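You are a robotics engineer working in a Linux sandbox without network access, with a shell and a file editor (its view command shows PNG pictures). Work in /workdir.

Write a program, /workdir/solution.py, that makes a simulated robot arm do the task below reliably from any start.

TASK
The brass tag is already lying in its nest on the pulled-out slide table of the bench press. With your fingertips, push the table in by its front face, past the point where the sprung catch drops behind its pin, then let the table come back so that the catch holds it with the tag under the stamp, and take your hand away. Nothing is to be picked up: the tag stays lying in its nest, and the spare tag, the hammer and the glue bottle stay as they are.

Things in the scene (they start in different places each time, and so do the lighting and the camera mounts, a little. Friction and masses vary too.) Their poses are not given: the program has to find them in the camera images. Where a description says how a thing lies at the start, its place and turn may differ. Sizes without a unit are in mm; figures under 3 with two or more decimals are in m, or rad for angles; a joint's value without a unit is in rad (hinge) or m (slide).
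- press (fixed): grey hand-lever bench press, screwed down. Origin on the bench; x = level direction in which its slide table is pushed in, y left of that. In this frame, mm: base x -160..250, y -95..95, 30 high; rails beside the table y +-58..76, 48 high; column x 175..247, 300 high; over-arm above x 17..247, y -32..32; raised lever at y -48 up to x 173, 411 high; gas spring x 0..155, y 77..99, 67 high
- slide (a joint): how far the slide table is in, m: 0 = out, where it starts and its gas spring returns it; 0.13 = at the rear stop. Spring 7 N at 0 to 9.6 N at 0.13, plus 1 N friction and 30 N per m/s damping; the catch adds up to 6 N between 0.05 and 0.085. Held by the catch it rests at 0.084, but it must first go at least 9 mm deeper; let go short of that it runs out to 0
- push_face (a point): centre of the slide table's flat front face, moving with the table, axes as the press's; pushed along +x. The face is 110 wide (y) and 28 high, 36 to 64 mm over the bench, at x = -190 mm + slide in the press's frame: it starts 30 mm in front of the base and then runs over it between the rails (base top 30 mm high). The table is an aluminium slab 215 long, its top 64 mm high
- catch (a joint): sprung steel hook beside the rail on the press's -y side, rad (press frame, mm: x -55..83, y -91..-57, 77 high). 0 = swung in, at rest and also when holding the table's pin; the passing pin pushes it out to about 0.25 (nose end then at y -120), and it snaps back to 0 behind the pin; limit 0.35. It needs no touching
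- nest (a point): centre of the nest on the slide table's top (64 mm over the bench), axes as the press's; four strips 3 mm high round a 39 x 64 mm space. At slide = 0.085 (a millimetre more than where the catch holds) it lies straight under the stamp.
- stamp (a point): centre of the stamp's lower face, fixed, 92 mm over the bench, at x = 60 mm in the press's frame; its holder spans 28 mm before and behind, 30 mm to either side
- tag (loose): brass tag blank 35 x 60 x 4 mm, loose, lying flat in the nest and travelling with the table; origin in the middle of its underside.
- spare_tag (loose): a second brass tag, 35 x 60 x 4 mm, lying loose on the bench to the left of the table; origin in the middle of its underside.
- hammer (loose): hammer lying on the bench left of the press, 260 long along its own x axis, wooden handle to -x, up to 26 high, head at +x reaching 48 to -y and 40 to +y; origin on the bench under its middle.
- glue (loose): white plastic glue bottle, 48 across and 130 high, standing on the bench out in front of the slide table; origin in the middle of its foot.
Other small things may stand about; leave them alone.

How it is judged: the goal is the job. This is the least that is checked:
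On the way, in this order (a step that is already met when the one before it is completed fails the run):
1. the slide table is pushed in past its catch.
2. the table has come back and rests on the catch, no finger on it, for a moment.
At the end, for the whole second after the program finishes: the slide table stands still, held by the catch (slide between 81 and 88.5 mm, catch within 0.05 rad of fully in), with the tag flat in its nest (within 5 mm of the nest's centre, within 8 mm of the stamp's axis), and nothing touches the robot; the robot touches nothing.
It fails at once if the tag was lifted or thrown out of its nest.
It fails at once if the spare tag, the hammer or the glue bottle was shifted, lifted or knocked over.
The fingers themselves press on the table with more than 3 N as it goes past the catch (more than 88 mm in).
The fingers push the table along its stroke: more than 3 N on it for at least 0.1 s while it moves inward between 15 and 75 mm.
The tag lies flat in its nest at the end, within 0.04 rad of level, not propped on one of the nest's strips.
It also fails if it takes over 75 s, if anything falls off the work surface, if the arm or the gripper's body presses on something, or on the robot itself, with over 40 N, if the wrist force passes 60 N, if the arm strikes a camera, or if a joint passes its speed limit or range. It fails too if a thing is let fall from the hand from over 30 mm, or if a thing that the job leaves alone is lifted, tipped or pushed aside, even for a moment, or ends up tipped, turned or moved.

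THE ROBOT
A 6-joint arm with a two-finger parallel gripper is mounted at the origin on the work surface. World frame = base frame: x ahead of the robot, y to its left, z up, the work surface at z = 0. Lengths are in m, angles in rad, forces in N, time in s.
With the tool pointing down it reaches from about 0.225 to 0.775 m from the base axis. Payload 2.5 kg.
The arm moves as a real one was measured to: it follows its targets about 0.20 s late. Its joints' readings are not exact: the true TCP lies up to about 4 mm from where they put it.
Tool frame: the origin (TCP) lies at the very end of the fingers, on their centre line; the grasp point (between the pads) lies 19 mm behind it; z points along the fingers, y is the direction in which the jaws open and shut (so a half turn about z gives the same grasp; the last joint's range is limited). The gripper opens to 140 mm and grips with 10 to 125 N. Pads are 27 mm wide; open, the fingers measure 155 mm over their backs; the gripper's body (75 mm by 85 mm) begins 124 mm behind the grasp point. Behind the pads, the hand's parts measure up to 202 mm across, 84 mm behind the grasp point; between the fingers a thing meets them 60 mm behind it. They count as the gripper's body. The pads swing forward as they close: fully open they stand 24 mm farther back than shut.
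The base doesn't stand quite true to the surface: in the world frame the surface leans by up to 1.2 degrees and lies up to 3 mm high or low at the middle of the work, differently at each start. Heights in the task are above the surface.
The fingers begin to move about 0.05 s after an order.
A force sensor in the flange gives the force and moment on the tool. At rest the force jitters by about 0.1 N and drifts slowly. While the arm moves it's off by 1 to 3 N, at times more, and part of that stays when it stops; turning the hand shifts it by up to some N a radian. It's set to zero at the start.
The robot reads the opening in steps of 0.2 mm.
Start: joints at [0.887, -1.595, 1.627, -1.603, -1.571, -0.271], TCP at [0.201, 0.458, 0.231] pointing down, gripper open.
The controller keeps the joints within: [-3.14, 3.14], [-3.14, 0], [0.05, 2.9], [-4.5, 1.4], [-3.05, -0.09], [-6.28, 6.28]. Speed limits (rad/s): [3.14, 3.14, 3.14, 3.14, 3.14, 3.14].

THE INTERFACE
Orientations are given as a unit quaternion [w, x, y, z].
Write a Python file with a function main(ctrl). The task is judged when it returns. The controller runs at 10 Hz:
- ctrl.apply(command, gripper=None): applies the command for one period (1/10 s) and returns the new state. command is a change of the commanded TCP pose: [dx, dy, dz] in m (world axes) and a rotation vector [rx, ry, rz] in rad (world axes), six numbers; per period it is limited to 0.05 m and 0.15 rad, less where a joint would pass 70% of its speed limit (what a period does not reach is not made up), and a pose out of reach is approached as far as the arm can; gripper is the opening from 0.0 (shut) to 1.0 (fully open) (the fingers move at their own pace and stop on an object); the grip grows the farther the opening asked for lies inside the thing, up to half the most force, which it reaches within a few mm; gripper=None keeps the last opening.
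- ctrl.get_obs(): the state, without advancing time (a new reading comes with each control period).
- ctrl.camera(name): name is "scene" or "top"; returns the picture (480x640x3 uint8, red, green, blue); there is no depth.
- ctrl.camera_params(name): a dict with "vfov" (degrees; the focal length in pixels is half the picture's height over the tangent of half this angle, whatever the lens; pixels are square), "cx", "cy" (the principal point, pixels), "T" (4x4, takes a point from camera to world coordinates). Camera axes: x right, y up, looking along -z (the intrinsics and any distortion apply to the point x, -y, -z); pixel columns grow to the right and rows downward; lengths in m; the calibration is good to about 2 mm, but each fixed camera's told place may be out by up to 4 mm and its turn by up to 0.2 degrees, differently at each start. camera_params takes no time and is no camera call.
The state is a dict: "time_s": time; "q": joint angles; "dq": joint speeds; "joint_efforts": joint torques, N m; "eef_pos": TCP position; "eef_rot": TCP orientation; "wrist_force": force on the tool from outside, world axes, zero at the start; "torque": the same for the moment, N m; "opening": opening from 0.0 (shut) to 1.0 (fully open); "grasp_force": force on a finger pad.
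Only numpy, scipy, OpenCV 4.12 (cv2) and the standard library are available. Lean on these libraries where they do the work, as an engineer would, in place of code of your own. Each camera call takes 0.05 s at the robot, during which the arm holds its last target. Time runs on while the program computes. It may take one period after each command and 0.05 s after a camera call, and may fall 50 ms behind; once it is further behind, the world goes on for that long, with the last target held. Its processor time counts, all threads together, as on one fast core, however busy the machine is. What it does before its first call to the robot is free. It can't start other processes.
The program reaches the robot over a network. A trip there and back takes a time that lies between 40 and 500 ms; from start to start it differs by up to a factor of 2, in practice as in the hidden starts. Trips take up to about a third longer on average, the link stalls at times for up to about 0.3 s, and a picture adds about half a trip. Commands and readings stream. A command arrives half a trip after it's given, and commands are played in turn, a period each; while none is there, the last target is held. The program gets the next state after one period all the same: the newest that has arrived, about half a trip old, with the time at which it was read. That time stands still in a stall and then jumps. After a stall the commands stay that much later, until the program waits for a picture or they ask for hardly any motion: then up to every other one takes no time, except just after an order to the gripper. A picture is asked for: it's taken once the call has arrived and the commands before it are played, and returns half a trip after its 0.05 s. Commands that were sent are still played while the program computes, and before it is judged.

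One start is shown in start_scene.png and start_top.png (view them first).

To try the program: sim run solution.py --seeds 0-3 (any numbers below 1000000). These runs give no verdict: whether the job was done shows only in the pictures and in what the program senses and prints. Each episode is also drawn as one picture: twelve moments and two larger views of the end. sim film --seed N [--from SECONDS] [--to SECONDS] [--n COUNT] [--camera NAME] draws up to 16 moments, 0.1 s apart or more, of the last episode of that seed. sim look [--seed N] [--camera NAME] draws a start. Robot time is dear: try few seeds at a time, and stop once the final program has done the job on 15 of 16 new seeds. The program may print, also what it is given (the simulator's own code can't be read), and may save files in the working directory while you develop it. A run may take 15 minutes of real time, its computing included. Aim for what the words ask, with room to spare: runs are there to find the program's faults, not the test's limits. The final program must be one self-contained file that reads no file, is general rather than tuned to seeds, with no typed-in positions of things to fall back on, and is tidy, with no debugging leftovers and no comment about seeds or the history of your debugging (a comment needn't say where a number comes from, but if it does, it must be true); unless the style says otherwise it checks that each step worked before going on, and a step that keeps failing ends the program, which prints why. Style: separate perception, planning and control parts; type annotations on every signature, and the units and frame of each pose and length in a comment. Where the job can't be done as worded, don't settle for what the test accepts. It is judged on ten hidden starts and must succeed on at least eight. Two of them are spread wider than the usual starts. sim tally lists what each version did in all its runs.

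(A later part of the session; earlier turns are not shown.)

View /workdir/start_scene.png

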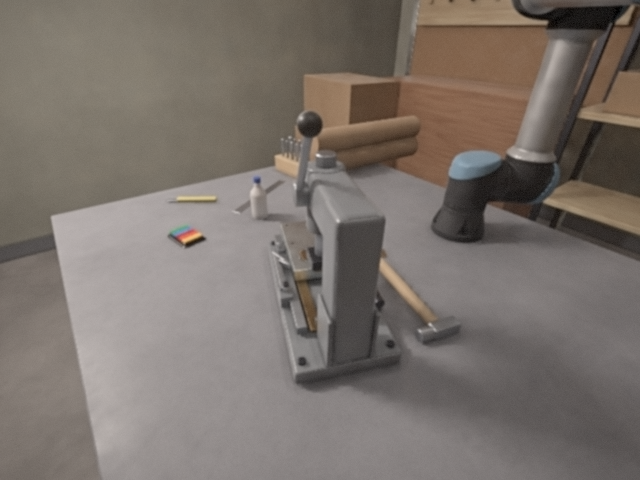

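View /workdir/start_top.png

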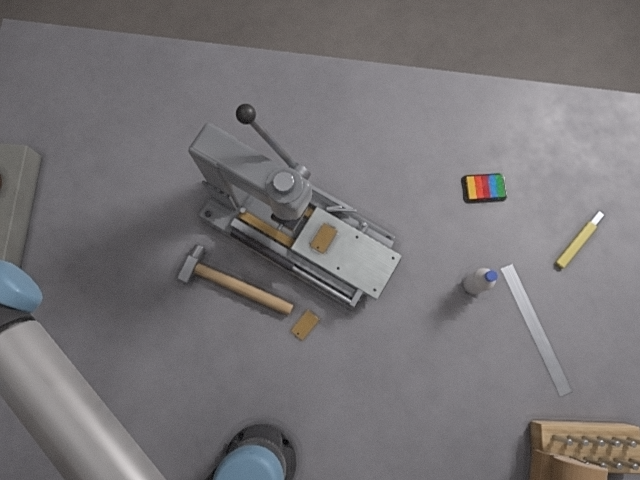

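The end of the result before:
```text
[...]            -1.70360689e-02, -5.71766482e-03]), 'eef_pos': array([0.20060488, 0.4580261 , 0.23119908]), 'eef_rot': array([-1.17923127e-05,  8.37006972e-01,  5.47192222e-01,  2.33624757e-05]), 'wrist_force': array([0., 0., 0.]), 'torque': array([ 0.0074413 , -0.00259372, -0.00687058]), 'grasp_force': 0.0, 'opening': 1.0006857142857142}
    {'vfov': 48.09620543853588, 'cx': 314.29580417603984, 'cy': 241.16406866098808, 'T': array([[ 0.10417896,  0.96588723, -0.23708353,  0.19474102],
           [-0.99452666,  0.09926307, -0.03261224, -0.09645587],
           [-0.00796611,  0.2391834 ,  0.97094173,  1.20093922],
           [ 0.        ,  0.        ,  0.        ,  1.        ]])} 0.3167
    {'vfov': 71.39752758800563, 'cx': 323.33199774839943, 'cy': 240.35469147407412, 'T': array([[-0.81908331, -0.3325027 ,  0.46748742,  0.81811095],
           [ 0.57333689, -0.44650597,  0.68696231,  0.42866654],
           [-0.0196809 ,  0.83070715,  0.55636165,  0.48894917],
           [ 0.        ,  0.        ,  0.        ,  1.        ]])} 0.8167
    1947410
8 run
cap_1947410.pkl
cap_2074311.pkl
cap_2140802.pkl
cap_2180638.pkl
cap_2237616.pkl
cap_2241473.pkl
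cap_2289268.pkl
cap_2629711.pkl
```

```bash
cd /workdir; cat > common.py <<'E'
import pickle,numpy as np,cv2
K=[2241473,2289268,2140802,2074311,2237616,2180638,2629711,1947410]
D=[pickle.load(open(f'data/cap_{k}.pkl','rb')) for k in K]
def P(p):
    f=240/np.tan(np.radians(p['vfov'])/2)
    Km=np.array([[f,0,p['cx']],[0,f,p['cy']],[0,0,1]])
    return Km@np.diag([1,-1,-1])@np.linalg.inv(p['T'])[:3]
def proj(p,X):
    X=np.atleast_2d(X); h=np.c_[X,np.ones(len(X))]@P(p).T; return h[:,:2]/h[:,2:]
def back(p,uv,z):
    M=P(p); H=np.c_[M[:,0],M[:,1],M[:,2]*z+M[:,3]]
    h=np.linalg.solve(H,[uv[0],uv[1],1]); return h[:2]/h[2]
E
python3 -c "
from common import *
out=[]
for d in D[:6]:
    M=P(d['top_p']); H=np.c_[M[:,0],M[:,1],M[:,2]*.064+M[:,3]]
    A=np.array([[0,-.001,.78],[-.001,0,.3],[0,0,1]])
    out.append(cv2.warpPerspective(d['top'],H@A,(660,560),flags=cv2.WARP_INVERSE_MAP|cv2.INTER_CUBIC)[...,::-1])
cv2.imwrite('m.png',np.vstack([np.hstack(out[:3]),np.hstack(out[3:])]))
out=[d['scene'][...,::-1] for d in D[1:7]]
cv2.imwrite('m2.png',np.vstack([np.hstack(out[:3]),np.hstack(out[3:])]))
cv2.imwrite('m3.png',cv2.resize(D[3]['top'][90:330,60:380,::-1],None,fx=5,fy=5,interpolation=cv2.INTER_CUBIC))
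"
```

View /workdir/m.png

View /workdir/m2.png

View /workdir/m3.png

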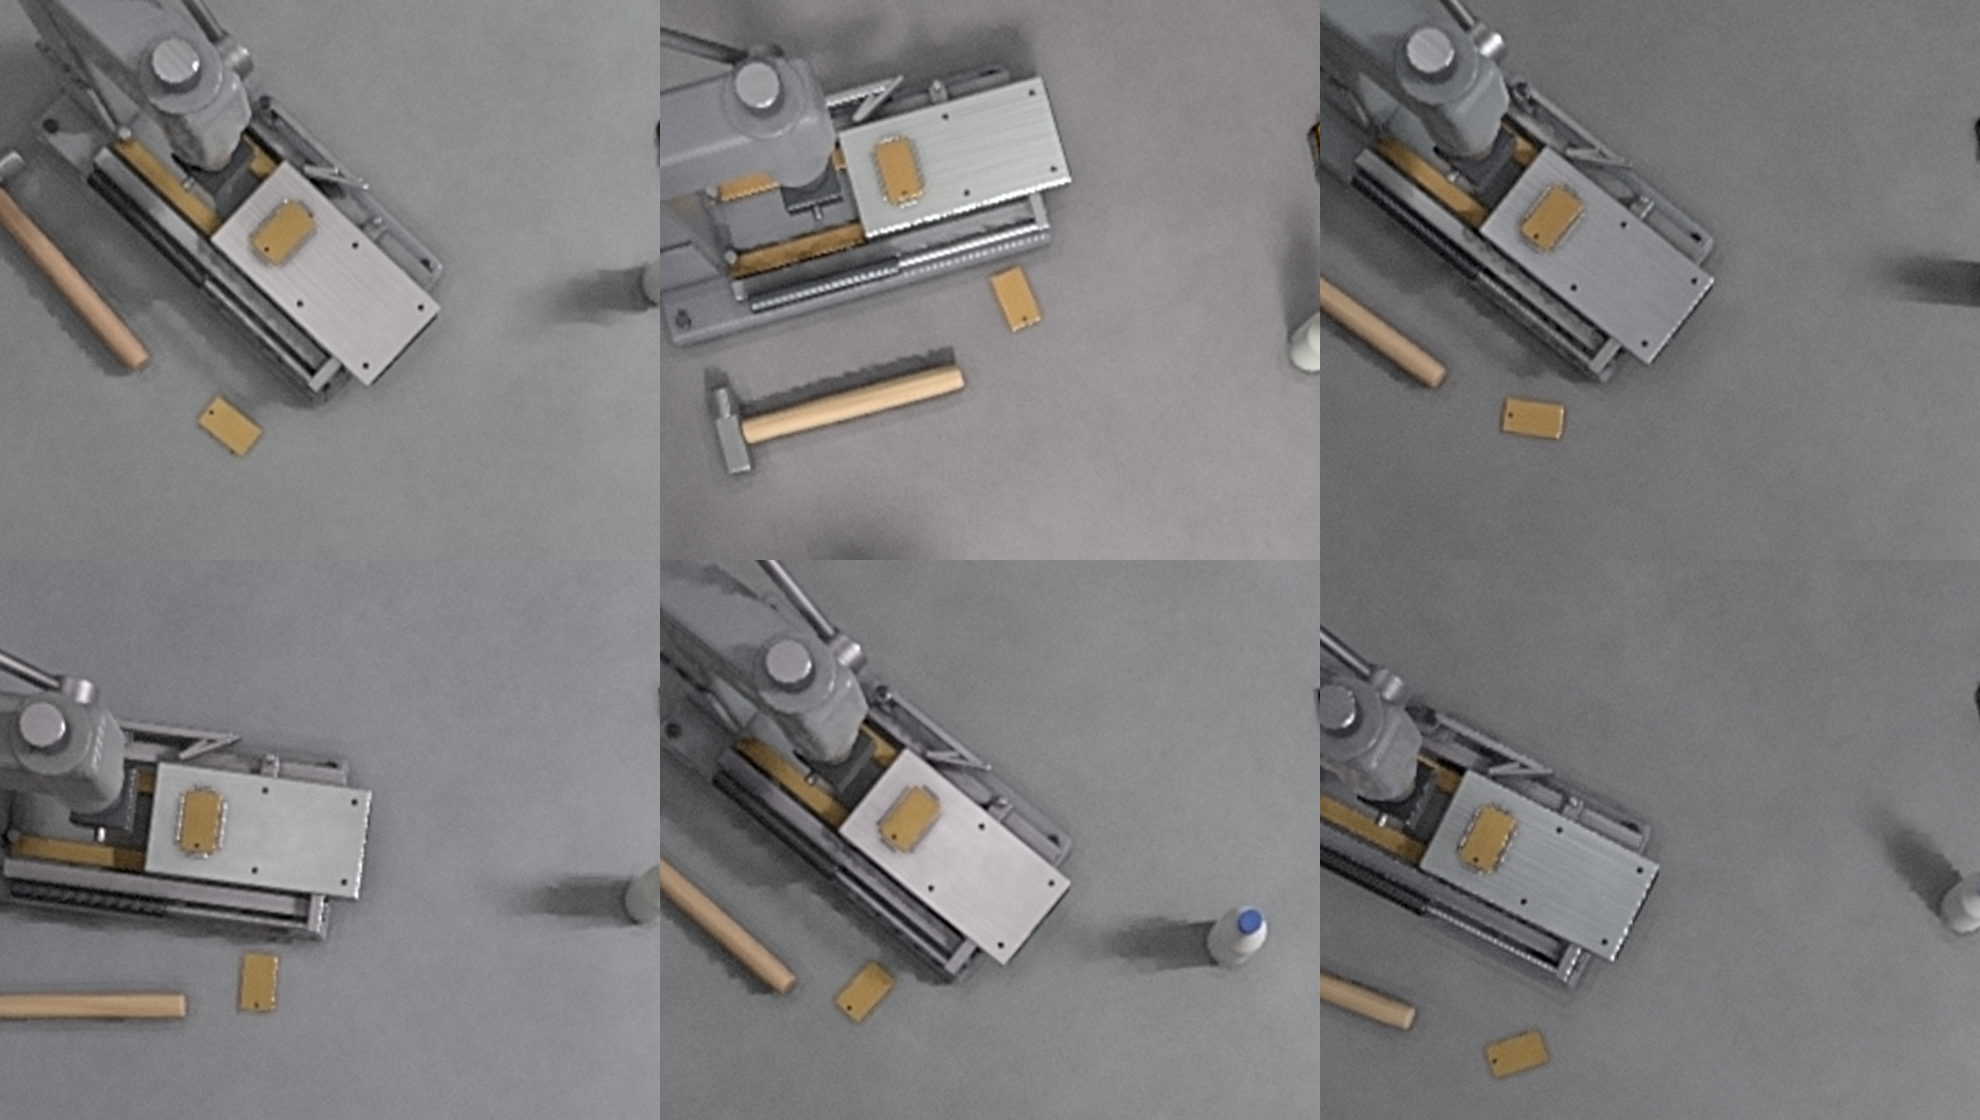

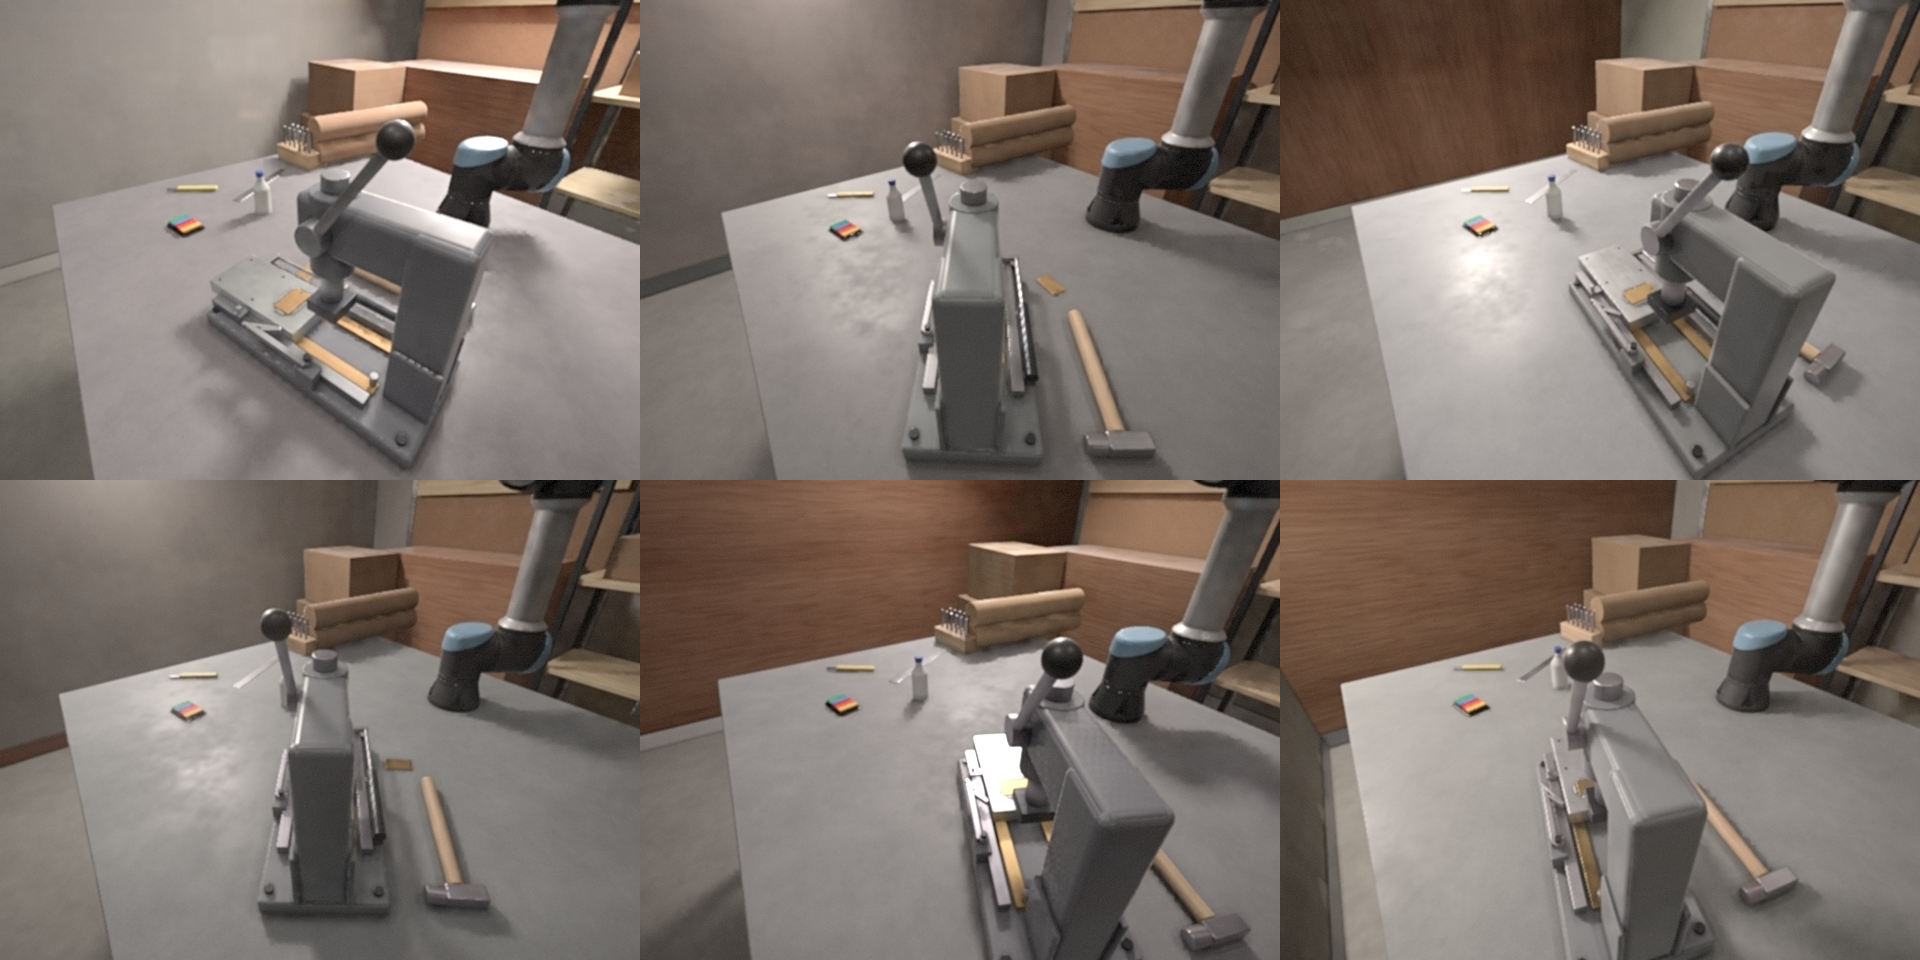

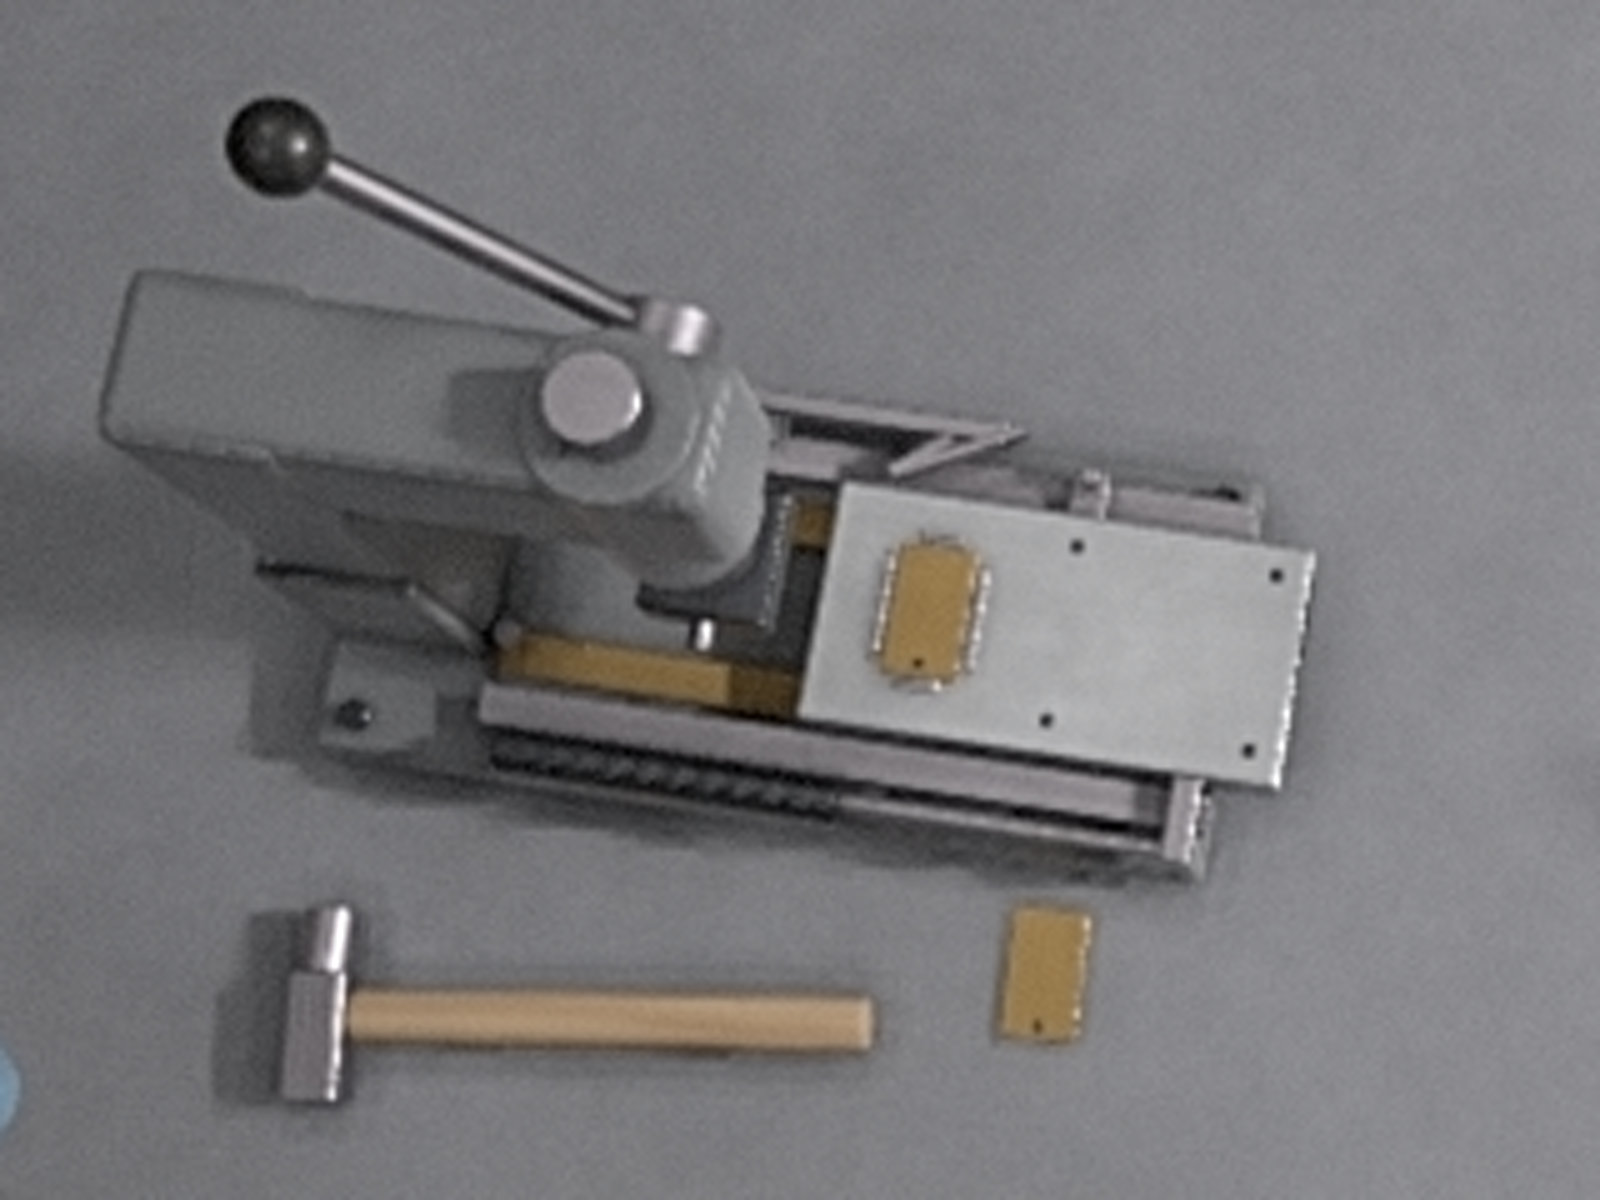

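```bash
cd /workdir; cat > meas.py <<'E'
from common import *
from scipy.optimize import minimize
from scipy.ndimage import map_coordinates
# rough screw pixels in the earlier rectified mosaic
S=[((421,307),(366,365),(355,245),(300,303)),((1032-660,92),(1053-660,169),(945-660,117),(967-660,192)),((1695-1320,281),(1645-1320,343),(1624-1320,224),(1573-1320,287)),((354,802-560),(344,882-560),(265,790-560),(255,870-560)),((1051-660,883-560),(1000-660,945-560),(982-660,826-560),(931-660,888-560)),((1640-1320,870-560),(1605-1320,942-560),(1560-1320,830-560),(1523-1320,901-560))]
acc=[]
for d,s in zip(D,S):
    w=np.array([[.78-v*.001,.3-u*.001] for u,v in s]); c=w.mean(0); ax=(w[2]+w[3]-w[0]-w[1])/2
    print(c, np.degrees(np.arctan2(ax[1],ax[0])), np.linalg.norm(ax), np.linalg.norm(w[0]-w[1]), np.linalg.norm(w[2]-w[3]))
    ax/=np.linalg.norm(ax); ay=np.array([-ax[1],ax[0]])
    M=P(d['top_p']); H=np.c_[M[:,0],M[:,1],M[:,2]*.064+M[:,3]]
    r=.00025; o=c-ax*.1-ay*.1
    A=np.array([[ax[0]*r,ay[0]*r,o[0]],[ax[1]*r,ay[1]*r,o[1]],[0,0,1]])
    acc.append(cv2.warpPerspective(d['top'],H@A,(1200,800),flags=cv2.WARP_INVERSE_MAP|cv2.INTER_CUBIC)[...,::-1])
    hsv=cv2.cvtColor(d['top'],cv2.COLOR_RGB2HSV)
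    m=cv2.inRange(hsv,(100,90,50),(130,255,255)); n,l,st,ce=cv2.connectedComponentsWithStats(m)
    for i in range(1,n):
        if st[i,4]>15: print('   blue',st[i],np.median(hsv[l==i],0),back(d['top_p'],ce[i],.13))
m=np.mean(acc,0); g=m.mean(2)
px=np.abs(np.diff(g[300:500].mean(0))); py=np.abs(np.diff(g[:,280:900].mean(1)))
print('x edges',(100+px[100:200].argmax())/4-100,(980+px[980:1060].argmax())/4-100,'y',(150+py[150:210].argmax())/4-100,(590+py[590:650].argmax())/4-100)
cv2.imwrite('m.png',m)
E
python3 meas.py
```

View /workdir/m.png

```text
[ 0.475  -0.0605] 46.7899106082461 0.09055385138137413 0.07993122043357026 0.07993122043357026
   blue [461 151  12  25 116] [104. 158. 203.] [ 0.62074132 -0.40680526]
   blue [453 209  10  11  78] [113.  111.  164.5] [ 0.51073005 -0.37793127]
[ 0.6375  -0.03925] 105.50702817689279 0.08976775590377649 0.07981227975693973 0.07816009211867647
   blue [460 153  11  25 106] [104. 164. 200.] [ 0.61580065 -0.39741895]
   blue [452 239  11  11  84] [112.  120.5 186.5] [ 0.44420221 -0.36426704]
[ 0.49625 -0.01425] 51.683864108034136 0.09112902940336848 0.0796492310069595 0.08105553651663781
   blue [452 143  12  25 113] [104. 169. 178.] [ 0.62210103 -0.40497477]
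   blue [459 202  11  10  83] [114. 118. 143.] [ 0.5064172 -0.4009587]
[ 0.504  -0.0045] 82.32103619263133 0.08980534505250787 0.08062257748298551 0.08062257748298551
   blue [478 150  10  26 117] [104. 157. 193.] [ 0.61847476 -0.40919069]
   blue [457 236  11  10  79] [113. 119. 143.] [ 0.44861208 -0.35965186]
[ 0.4545 -0.031 ] 50.440332031005546 0.08949860334105776 0.0802807573457052 0.0802807573457052
   blue [476 174   9  25 109] [104. 157. 191.] [ 0.61641149 -0.40841408]
   blue [410 272  11  10  77] [112. 118. 147.] [ 0.4076743  -0.27728387]
[0.45425 0.038  ] 63.43494882292201 0.09056075308874151 0.08005623023850174 0.08006247560499238
   blue [454 139  12  25 110] [104.  166.  170.5] [ 0.61449387 -0.40444228]
   blue [444 228  12  10  89] [113. 128. 144.] [ 0.44172448 -0.35685916]
   blue [265 457  22  22  67] [103.  94.  85.] [0.02908298 0.03973064]
x edges -60.25 154.5 y -53.75 55.5
[ WARN:0@0.424] global loadsave.cpp:1063 imwrite_ Unsupported depth image for selected encoder is fallbacked to CV_8U.
```

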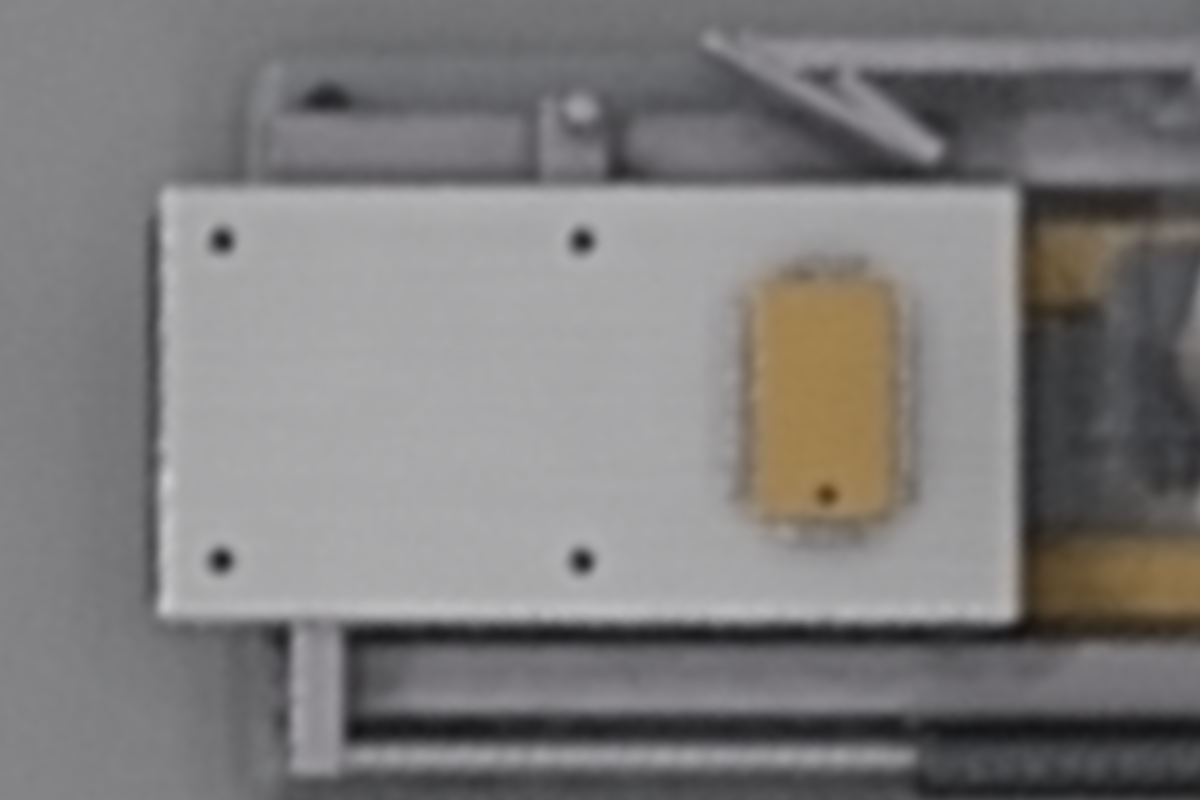

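```bash
cd /workdir; cat > solution.py <<'E'
"""Push the slide table of the bench press in until its catch holds it.

The top camera finds the table by the four screws in its top and the brass tag. The hand,
pointing down with its fingers together, feels for the front face, pushes it past the catch,
eases it back on to the catch and leaves. The wrist force and a last picture confirm the result.

Lengths are in m, angles in rad, forces in N, times in s. Frames:
  world: the robot's base frame, z up from the bench.
  table: origin on the bench under the middle of the push face with the table fully out,
         x the direction of the push, y to the left of it, z up.
"""
from __future__ import annotations

from dataclasses import dataclass
from itertools import permutations
from typing import Any, Callable, TypeVar

import cv2
import numpy as np
from scipy.spatial.distance import cdist
from scipy.spatial.transform import Rotation

Array = np.ndarray
Found = TypeVar("Found")

# The press and the bottle (m, table frame).
TABLE_TOP = 0.064
SCREWS = np.array([[0.015, -0.040], [0.015, 0.040], [0.105, -0.040], [0.105, 0.040]])
NEST = np.array([0.165, 0.0])
BARE_TOP = np.array([0.060, 0.0])  # plain aluminium, between the screws
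TALL_PARTS = np.array([[0.207, -0.070], [0.440, 0.035]])  # box round over-arm, column and lever
SLIDE_HELD = 0.084
SLIDE_STOP = 0.130
GLUE_RADIUS = 0.024
GLUE_CAP_HEIGHT = 0.125

# The hand with its fingers together (m, tool frame).
PAD_HALF_WIDTH = 0.0135
FINGERS_HALF_SIZE = np.array([0.022, 0.060])  # x, y of the part that is lower than the bottle's top
FINGERS_TOGETHER = 0.03  # opening, as a share of the full one


class StepFailed(Exception):
    """A step did not work; the message says why."""


@dataclass(frozen=True)
class TableFrame:
    """Pose of the table frame in the world."""

    origin: Array  # world x, y, m
    yaw: float  # about world z, rad

    @property
    def axes(self) -> Array:
        """2x2 matrix whose columns are the table's x and y axes in the world."""
        return Rotation.from_euler("z", self.yaw).as_matrix()[:2, :2]

    def to_world(self, xy: Array) -> Array:
        """Table x, y (m) to world x, y (m)."""
        return xy @ self.axes.T + self.origin

    def to_table(self, xy: Array) -> Array:
        """World x, y (m) to table x, y (m)."""
        return (xy - self.origin) @ self.axes


# ----------------------------------------------------------------------------- perception

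SCREW_TOLERANCE = 0.004  # m
MIN_SPOT_CONTRAST = 0.10  # share of the brightness round the spot
MIN_BRASS_YELLOW = 8.0  # CIELAB b above that of the aluminium


class Picture:
    """A picture from the top camera, with its calibration."""

    def __init__(self, rgb: Array, params: dict[str, Any]) -> None:
        self.rgb = rgb
        focal = rgb.shape[0] / 2 / np.tan(np.radians(params["vfov"]) / 2)  # pixels
        intrinsics = np.array([[focal, 0, params["cx"]], [0, focal, params["cy"]], [0, 0, 1]])
        self.projection = intrinsics @ np.diag([1, -1, -1]) @ np.linalg.inv(params["T"])[:3]

    def _homography(self, height: float) -> Array:
        """From world x, y (m) on the level plane at world z = height (m) to pixels."""
        return self.projection @ np.array([[1, 0, 0], [0, 1, 0], [0, 0, height], [0, 0, 1]])

    def to_world(self, pixels: Array, height: float) -> Array:
        """Pixels (n x 2) to world x, y (n x 2, m) at world z = height (m)."""
        if len(pixels) == 0:
            return np.empty((0, 2))
        return cv2.perspectiveTransform(pixels[None], np.linalg.inv(self._homography(height)))[0]

    def yellowness(self, xy: Array, height: float) -> float:
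        """Median CIELAB b of a small patch at world x, y and z = height (m)."""
        pixel = cv2.perspectiveTransform(xy[None, None], self._homography(height))[0, 0]
        patch = cv2.getRectSubPix(self.rgb, (9, 9), (float(pixel[0]), float(pixel[1])))
        return float(np.median(cv2.cvtColor(patch, cv2.COLOR_RGB2LAB)[..., 2])) - 128.0


def find_dark_spots(picture: Picture) -> Array:
    """World x, y (n x 2, m), at the table's height, of small spots darker than all round them."""
    grey = cv2.cvtColor(picture.rgb, cv2.COLOR_RGB2GRAY).astype(np.float32)
    grey = cv2.GaussianBlur(grey, (0, 0), 0.7)
    ring = cv2.circle(np.zeros((9, 9), np.uint8), (4, 4), 3, 1)
    surround = cv2.erode(grey, ring)
    contrast = (surround - grey) / np.maximum(surround, 60.0)
    mask = (contrast > MIN_SPOT_CONTRAST).astype(np.uint8)
    centres = cv2.connectedComponentsWithStats(mask)[3][1:]  # pixels
    return picture.to_world(centres, TABLE_TOP)


def fit_frame(model: Array, seen: Array) -> TableFrame:
    """Least-squares pose that lays the model points (table, m) on the seen ones (world, m)."""
    spread = (seen - seen.mean(axis=0)).T @ (model - model.mean(axis=0))
    yaw = float(np.arctan2(spread[1, 0] - spread[0, 1], np.trace(spread)))
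    turned = TableFrame(np.zeros(2), yaw).to_world(model.mean(axis=0))
    return TableFrame(seen.mean(axis=0) - turned, yaw)


def match_screws(screws: Array, spots: Array) -> tuple[Array, Array]:
    """Which screws have a spot on them, and those spots (both inputs in one frame, m)."""
    distances = cdist(screws, spots)
    matched = distances.min(axis=1) < SCREW_TOLERANCE
    return matched, spots[distances.argmin(axis=1)[matched]]


def find_table(picture: Picture) -> TableFrame:
    """The pose that puts at least three screws on dark spots and the nest on something brass."""
    spots = find_dark_spots(picture)
    spacing = np.linalg.norm(SCREWS[1] - SCREWS[0])  # m
    candidates = []
    for pair in map(np.array, permutations(spots, 2)):
        if abs(np.linalg.norm(pair[1] - pair[0]) - spacing) > SCREW_TOLERANCE:
            continue
        for row in (SCREWS[:2], SCREWS[2:]):
            matched, seen = match_screws(fit_frame(row, pair).to_world(SCREWS), spots)
            if matched.sum() < 3:
                continue
            frame = fit_frame(SCREWS[matched], seen)
            brass = (picture.yellowness(frame.to_world(NEST), TABLE_TOP)
                     - picture.yellowness(frame.to_world(BARE_TOP), TABLE_TOP))
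            if brass > MIN_BRASS_YELLOW:
                candidates.append(((matched.sum(), brass), frame))
    if not candidates:
        raise StepFailed("the slide table with the tag in its nest is not to be seen")
    return max(candidates, key=lambda candidate: candidate[0])[1]


def find_glue(picture: Picture, table: TableFrame) -> Array:
    """Table x, y (m) of the glue bottle: the blue, cap-sized patch nearest the push face."""
    hsv = cv2.cvtColor(picture.rgb, cv2.COLOR_RGB2HSV)
    blue = cv2.inRange(hsv, (100, 70, 50), (130, 255, 255))
    _, _, stats, centres = cv2.connectedComponentsWithStats(blue)
    area = stats[:, cv2.CC_STAT_AREA]  # pixels
    caps = table.to_table(picture.to_world(centres[(area > 30) & (area < 250)], GLUE_CAP_HEIGHT))
    if len(caps) == 0:
        raise StepFailed("the glue bottle is not to be seen")
    return caps[np.linalg.norm(caps, axis=1).argmin()]


def measure_slide(picture: Picture, table: TableFrame) -> float:
    """How far the table is in (m), from the shift of its screws along the table's x axis."""
    spots = table.to_table(find_dark_spots(picture))
    candidates = []
    for guess in spots[:, 0] - SCREWS[0, 0]:
        matched, seen = match_screws(SCREWS + [guess, 0.0], spots)
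        if matched.sum() >= 2 and -SCREW_TOLERANCE < guess < SLIDE_STOP:
            candidates.append((matched.sum(), float(np.mean(seen[:, 0] - SCREWS[matched, 0]))))
    if not candidates:
        raise StepFailed("the table's screws are not to be seen, so its place is unconfirmed")
    return max(candidates)[1]


# ------------------------------------------------------------------------------- planning

PUSH_HEIGHT = 0.046  # TCP, world z, m: between the base's top and the face's upper edge
TRAVEL_HEIGHT = 0.220  # TCP, world z, m: well over the bottle
PRESS_CLEARANCE = 0.170  # m, from the tool's axis to the tall parts while travelling
INNER_RADIUS = 0.300  # m from the base axis: the closest that a detour comes
GLUE_CLEARANCE = (0.010, 0.030)  # m: the least that is accepted, and enough
# Places to come down at, best first: gap between pads and face, and table y (m).
ENTRIES = [(gap, side) for gap in (0.028, 0.018) for side in (0.0, -0.018, 0.018)]


@dataclass(frozen=True)
class Plan:
    """The way to the push face and the line along which the pads push it."""

    table: TableFrame
    gap: float  # between pads and face where the hand comes down, m
    side: float  # table y of the line, m
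    rotation: Rotation  # of the tool in the world
    route: list[Array]  # TCP waypoints from the start to over the entry, world, m

    @property
    def direction(self) -> Array:
        """Unit vector of the push, world."""
        return np.append(self.table.axes[:, 0], 0.0)

    def tcp_at(self, reach: float, height: float = PUSH_HEIGHT) -> Array:
        """TCP (world, m) with the pads' leading edge at table x = reach and z = height (m)."""
        return np.append(self.table.to_world(np.array([reach - PAD_HALF_WIDTH, self.side])), height)

    def reach_of(self, tcp: Array) -> float:
        """Table x (m) of the pads' leading edge for a TCP (world, m)."""
        return float(self.table.to_table(tcp[:2])[0]) + PAD_HALF_WIDTH


def distance_to_box(xy: Array, low: Array, high: Array) -> Array:
    """Distance (m) of points from an axis-parallel box given by two corners (one frame, m)."""
    return np.linalg.norm(xy - np.clip(xy, low, high), axis=-1)


def choose_entry(glue: Array) -> tuple[float, float]:
    """Gap and side (m) at which the fingers come down clear of the bottle (table x, y, m)."""
    gaps, sides = np.array(ENTRIES).T
    centres = np.column_stack([-gaps - PAD_HALF_WIDTH, sides])
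    room = distance_to_box(glue - centres, -FINGERS_HALF_SIZE, FINGERS_HALF_SIZE) - GLUE_RADIUS
    least, enough = GLUE_CLEARANCE
    best = int(np.minimum(room, enough).argmax())
    if room[best] < least:
        raise StepFailed("the glue bottle leaves no room for the hand in front of the table")
    return ENTRIES[best]


def choose_route(table: TableFrame, start: Array, goal: Array) -> list[Array]:
    """TCP waypoints (world, m): straight if that clears the press, else a detour near the base."""
    middle = (start[:2] + goal[:2]) / 2
    detour = np.append(middle * INNER_RADIUS / np.linalg.norm(middle), TRAVEL_HEIGHT)
    line = table.to_table(np.linspace(start[:2], goal[:2], 50))
    if distance_to_box(line, *TALL_PARTS).min() > PRESS_CLEARANCE:
        return [start, goal]
    return [start, detour, goal]


def choose_rotation(table: TableFrame, current: Rotation) -> Rotation:
    """Tool down with the jaws across the push (world): the nearer of the two half turns."""
    options = [Rotation.from_euler("xz", [np.pi, table.yaw + turn]) for turn in (0.0, np.pi)]
    return min(options, key=lambda option: (option * current.inv()).magnitude())


def make_plan(table: TableFrame, glue: Array, tcp: Array, rotation: Rotation) -> Plan:
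    """Plan from the present tool pose (world, m); glue is the bottle's table x, y (m)."""
    gap, side = choose_entry(glue)
    entry = np.append(table.to_world(np.array([-gap - PAD_HALF_WIDTH, side])), TRAVEL_HEIGHT)
    return Plan(table, gap, side, choose_rotation(table, rotation), choose_route(table, tcp, entry))


# -------------------------------------------------------------------------------- control

PERIOD = 0.1  # s
TRAVEL_SPEED, VERTICAL_SPEED, PUSH_SPEED, GENTLE_SPEED = 0.20, 0.08, 0.030, 0.018  # m/s
TURN_SPEED = 0.5  # rad/s
ARRIVED = 0.003  # m
SETTLE_TIME = 3.0  # s, the longest wait for the arm to arrive
CONTACT_FORCE = 4.5  # N: over the sensor's error, under the gas spring's 7 N
FORCE_LIMIT = 28.0  # N: well over spring, friction and catch together
SEARCH_DEPTH = 0.030  # m beyond where the face was seen
PUSH_DEPTHS = (0.108, 0.114, 0.120)  # slide at each try, m: the catch needs 0.093
RELEASE_GAP = 0.015  # m between the pads and the held face
SLIDE_TOLERANCE = 0.004  # m, of the last picture's measurement
PICTURE_TRIES = 3


class Arm:
    """Straight, force-guarded moves of the tool; keeps count of the commanded pose."""

    def __init__(self, ctrl: Any) -> None:
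        self.ctrl = ctrl
        self.state = ctrl.get_obs()
        self.target = np.array(self.state["eef_pos"])  # commanded TCP, world, m
        self.rotation = Rotation.from_quat(self.state["eef_rot"], scalar_first=True)  # world
        self.force_zero = np.zeros(3)  # world, N

    @property
    def tcp(self) -> Array:
        """Measured TCP, world, m."""
        return np.asarray(self.state["eef_pos"])

    @property
    def force(self) -> Array:
        """Force on the tool since the last tare, world, N."""
        return np.asarray(self.state["wrist_force"]) - self.force_zero

    def step(self, target: Array, rotation: Rotation, guarded: bool = True) -> None:
        """Command a nearby tool pose (world, m) for one period, with the fingers together."""
        turn = (rotation * self.rotation.inv()).as_rotvec()
        self.state = self.ctrl.apply(np.append(target - self.target, turn), FINGERS_TOGETHER)
        self.target, self.rotation = target, rotation
        if guarded and np.linalg.norm(self.force) > FORCE_LIMIT:
            raise StepFailed(f"the hand met {np.linalg.norm(self.force):.0f} N of resistance")

    def move(self, goal: Array, speed: float, rotation: Rotation | None = None,
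             guarded: bool = True) -> None:
        """Ease the tool along a line to a pose (world, m) at a mean speed (m/s)."""
        start, first = self.target, self.rotation
        turn = np.zeros(3) if rotation is None else (rotation * first.inv()).as_rotvec()
        duration = max(np.linalg.norm(goal - start) / speed, np.linalg.norm(turn) / TURN_SPEED)
        steps = max(int(np.ceil(duration / PERIOD)), 3)
        for share in (1 - np.cos(np.pi * np.arange(1, steps + 1) / steps)) / 2:
            self.step(start + share * (goal - start), Rotation.from_rotvec(share * turn) * first,
                      guarded)

    def settle(self) -> None:
        """Hold the target until the readings show the arm at rest there."""
        for _ in range(round(SETTLE_TIME / PERIOD)):
            self.step(self.target, self.rotation)
            still = np.abs(self.state["dq"]).max() < 0.005  # rad/s
            if still and np.linalg.norm(self.tcp - self.target) < ARRIVED:
                return
        raise StepFailed("the arm did not arrive where it was sent")

    def tare(self) -> None:
        """Take the present force, with the hand at rest and free, as zero."""
        readings = []
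        for _ in range(3):
            self.step(self.target, self.rotation)
            readings.append(self.state["wrist_force"])
        self.force_zero = np.mean(readings, axis=0)


def observe(ctrl: Any, interpret: Callable[[Picture], Found]) -> Found:
    """Interpret a picture from the top camera, taking another if that fails."""
    for _ in range(PICTURE_TRIES - 1):
        try:
            return interpret(Picture(ctrl.camera("top"), ctrl.camera_params("top")))
        except StepFailed as reason:
            print(f"Looking again: {reason}.")
    return interpret(Picture(ctrl.camera("top"), ctrl.camera_params("top")))


def resistance(arm: Arm, plan: Plan) -> float:
    """Force with which the table pushes back on the hand, N."""
    return float(-arm.force @ plan.direction)


def approach(arm: Arm, plan: Plan) -> None:
    """Travel to over the entry, then come down in front of the face."""
    for waypoint in plan.route[1:]:
        arm.move(waypoint, TRAVEL_SPEED, plan.rotation)
    arm.settle()
    if arm.state["opening"] > 2 * FINGERS_TOGETHER:
        raise StepFailed("the fingers did not close")
    arm.tare()
    arm.move(plan.tcp_at(-plan.gap), VERTICAL_SPEED)
    arm.settle()
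    arm.tare()


def feel_for_face(arm: Arm, plan: Plan) -> float:
    """Creep forward until the force stays up; returns the table x (m) where it began."""
    stride = GENTLE_SPEED * PERIOD  # m
    touch = None
    for reach in np.arange(-plan.gap + stride, SEARCH_DEPTH + 2 * RELEASE_GAP, stride):
        arm.step(plan.tcp_at(reach), plan.rotation)
        reached = plan.reach_of(arm.tcp)
        if resistance(arm, plan) < CONTACT_FORCE:
            touch = None
            if reached > SEARCH_DEPTH:
                break
        elif touch is None:
            touch = reached
        elif reached - touch > 2 * stride:
            return touch - stride / 2
    raise StepFailed("the fingers did not meet the table's face")


def latch(arm: Arm, plan: Plan, face: float) -> None:
    """Push past the catch and ease back until it takes the load; face is a table x (m)."""
    for depth in PUSH_DEPTHS:
        arm.move(plan.tcp_at(face + depth), PUSH_SPEED)
        arm.settle()
        pushing = resistance(arm, plan)
        if pushing < CONTACT_FORCE:
            raise StepFailed("the fingers lost the table during the push")
        arm.move(plan.tcp_at(face + SLIDE_HELD - RELEASE_GAP), GENTLE_SPEED)
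        arm.settle()
        left = resistance(arm, plan)
        print(f"Pushed {depth * 1000:.0f} mm: {pushing:.1f} N there, {left:.1f} N after backing off.")
        if left < pushing / 2:
            return
    raise StepFailed("the catch does not hold the table")


def back_out(arm: Arm, plan: Plan) -> None:
    """After a failure, let the table out gently if the hand is down, and lift the hand."""
    if arm.target[2] < TABLE_TOP:
        arm.move(plan.tcp_at(-plan.gap, arm.target[2]), PUSH_SPEED, guarded=False)
    arm.move(np.append(arm.target[:2], TRAVEL_HEIGHT), VERTICAL_SPEED, guarded=False)


def leave(arm: Arm, plan: Plan) -> None:
    """Lift the hand and return to the start, out of the top camera's way."""
    arm.move(np.append(arm.target[:2], TRAVEL_HEIGHT), VERTICAL_SPEED)
    for waypoint in reversed(plan.route):
        arm.move(waypoint, TRAVEL_SPEED)
    arm.settle()


def do_job(ctrl: Any) -> None:
    """Find the table, latch it, leave, and confirm that it stayed in."""
    arm = Arm(ctrl)
    table = observe(ctrl, find_table)
    glue = observe(ctrl, lambda picture: find_glue(picture, table))
    plan = make_plan(table, glue, arm.target, arm.rotation)
    try:
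        approach(arm, plan)
        latch(arm, plan, feel_for_face(arm, plan))
    except StepFailed:
        back_out(arm, plan)
        raise
    leave(arm, plan)
    slide = observe(ctrl, lambda picture: measure_slide(picture, table))
    if abs(slide - SLIDE_HELD) > SLIDE_TOLERANCE:
        raise StepFailed(f"the table stands {slide * 1000:.1f} mm in, not on its catch")
    print(f"Done: the catch holds the table {slide * 1000:.1f} mm in.")


def main(ctrl: Any) -> None:
    """Do the job, or print why it was given up."""
    try:
        do_job(ctrl)
    except StepFailed as reason:
        print(f"Stopped: {reason}.")
E
cat > off.py <<'E'
from common import *
import solution as S, time
from scipy.spatial.transform import Rotation as R
rng=np.random.default_rng(0)
for d in D:
    p=S.Picture(d['top'],d['top_p']); t0=time.time(); t=S.find_table(p); dt=time.time()-t0
    g=S.find_glue(p,t); sp=S.find_dark_spots(p); m,seen=S.match_screws(t.to_world(S.SCREWS),sp)
    pl=S.make_plan(t,g,d['obs']['eef_pos'],R.from_quat(d['obs']['eef_rot'],scalar_first=True))
    print(t.origin.round(4),round(np.degrees(t.yaw),1),len(sp),m.sum(),(np.abs(seen-t.to_world(S.SCREWS)[m]).max()*1e3).round(1),'glue',g.round(3),pl.gap,pl.side,len(pl.route),round(S.measure_slide(p,t),4),round(dt,3),end=' | ')
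    for gain,noise,bl in ((.4,3,0),(1.6,3,0),(2.,3,0),(1,8,0),(1,3,1.)):
        im=d['top'].astype(np.float32)*gain
        if bl: im=cv2.GaussianBlur(im,(0,0),bl)
        im=np.clip(im+rng.normal(0,noise,im.shape),0,255).astype(np.uint8)
        try:
            q=S.Picture(im,d['top_p']);u=S.find_table(q); print(round(np.linalg.norm(u.origin-t.origin)*1e3,1),round(np.linalg.norm(S.find_glue(q,t)-g)*1e3),end='; ')
        except S.StepFailed as e: print('F',str(e)[4:9],end='; ')
    print()
# pictures without their calibration: detection only
for f in ['start_top.png','pics/look_9.png','pics/look_10.png']:
    p=S.Picture(cv2.imread(f)[...,::-1].copy(),D[0]['top_p']); t=S.find_table(p); print(f,t,S.find_glue(p,t))
E
python3 off.py
```

```text
[ 0.4336 -0.1032] 46.7 60 4 0.4 glue [-0.147 -0.247] 0.028 0.0 2 0.0 0.109 | 0.1 1; 0.0 0; 0.2 5; 0.0 0; 0.7 0; 
[ 0.6537 -0.0968] 105.5 59 4 1.0 glue [-0.281  0.115] 0.028 0.0 3 -0.0 0.017 | 0.2 0; 0.0 175; 0.1 723; 0.2 2; 0.4 1; 
[ 0.459  -0.0608] 51.6 55 4 0.8 glue [-0.237 -0.251] 0.028 0.0 2 -0.0 0.016 | 0.2 3; 0.0 0; 0.2 1; 0.1 0; 0.6 0; 
[ 0.4967 -0.0634] 82.6 62 4 0.8 glue [-0.301  0.008] 0.028 0.0 3 -0.0 0.019 | 0.0 2; 0.0 0; 0.2 1; 0.2 0; 0.4 0; 
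[ 0.4168 -0.0772] 50.8 46 4 0.5 glue [-0.161 -0.121] 0.028 0.0 2 0.0 0.011 | 0.0 2; 0.2 0; 0.5 1; 0.0 0; 0.3 0; 
[ 0.428  -0.0149] 63.7 65 4 0.4 glue [-0.301 -0.166] 0.028 0.0 3 0.0 0.022 | 0.0 2; 0.0 0; 0.0 1; 0.0 0; 0.3 0; 
[ 0.5302 -0.0682] 69.4 29 4 0.7 glue [-0.34   0.016] 0.028 0.0 3 -0.0 0.006 | 0.1 2; 0.0 0; 0.0 0; 0.2 1; 0.5 0; 
[ 0.3975 -0.1521] 59.7 61 4 0.3 glue [-0.089 -0.085] 0.018 0.018 3 -0.0 0.021 | 0.3 1; 0.3 0; 0.0 1; 0.0 0; 0.4 0; 
start_top.png TableFrame(origin=array([ 0.3944502 , -0.24124662]), yaw=1.0055009934580907) [-0.17026268 -0.09430859]
pics/look_9.png TableFrame(origin=array([ 0.55659651, -0.15796284]), yaw=1.736800754444264) [-0.24123476 -0.04859063]
pics/look_10.png TableFrame(origin=array([ 0.5368937 , -0.18434424]), yaw=1.6729614704358506) [-0.1606688   0.09444476]
```

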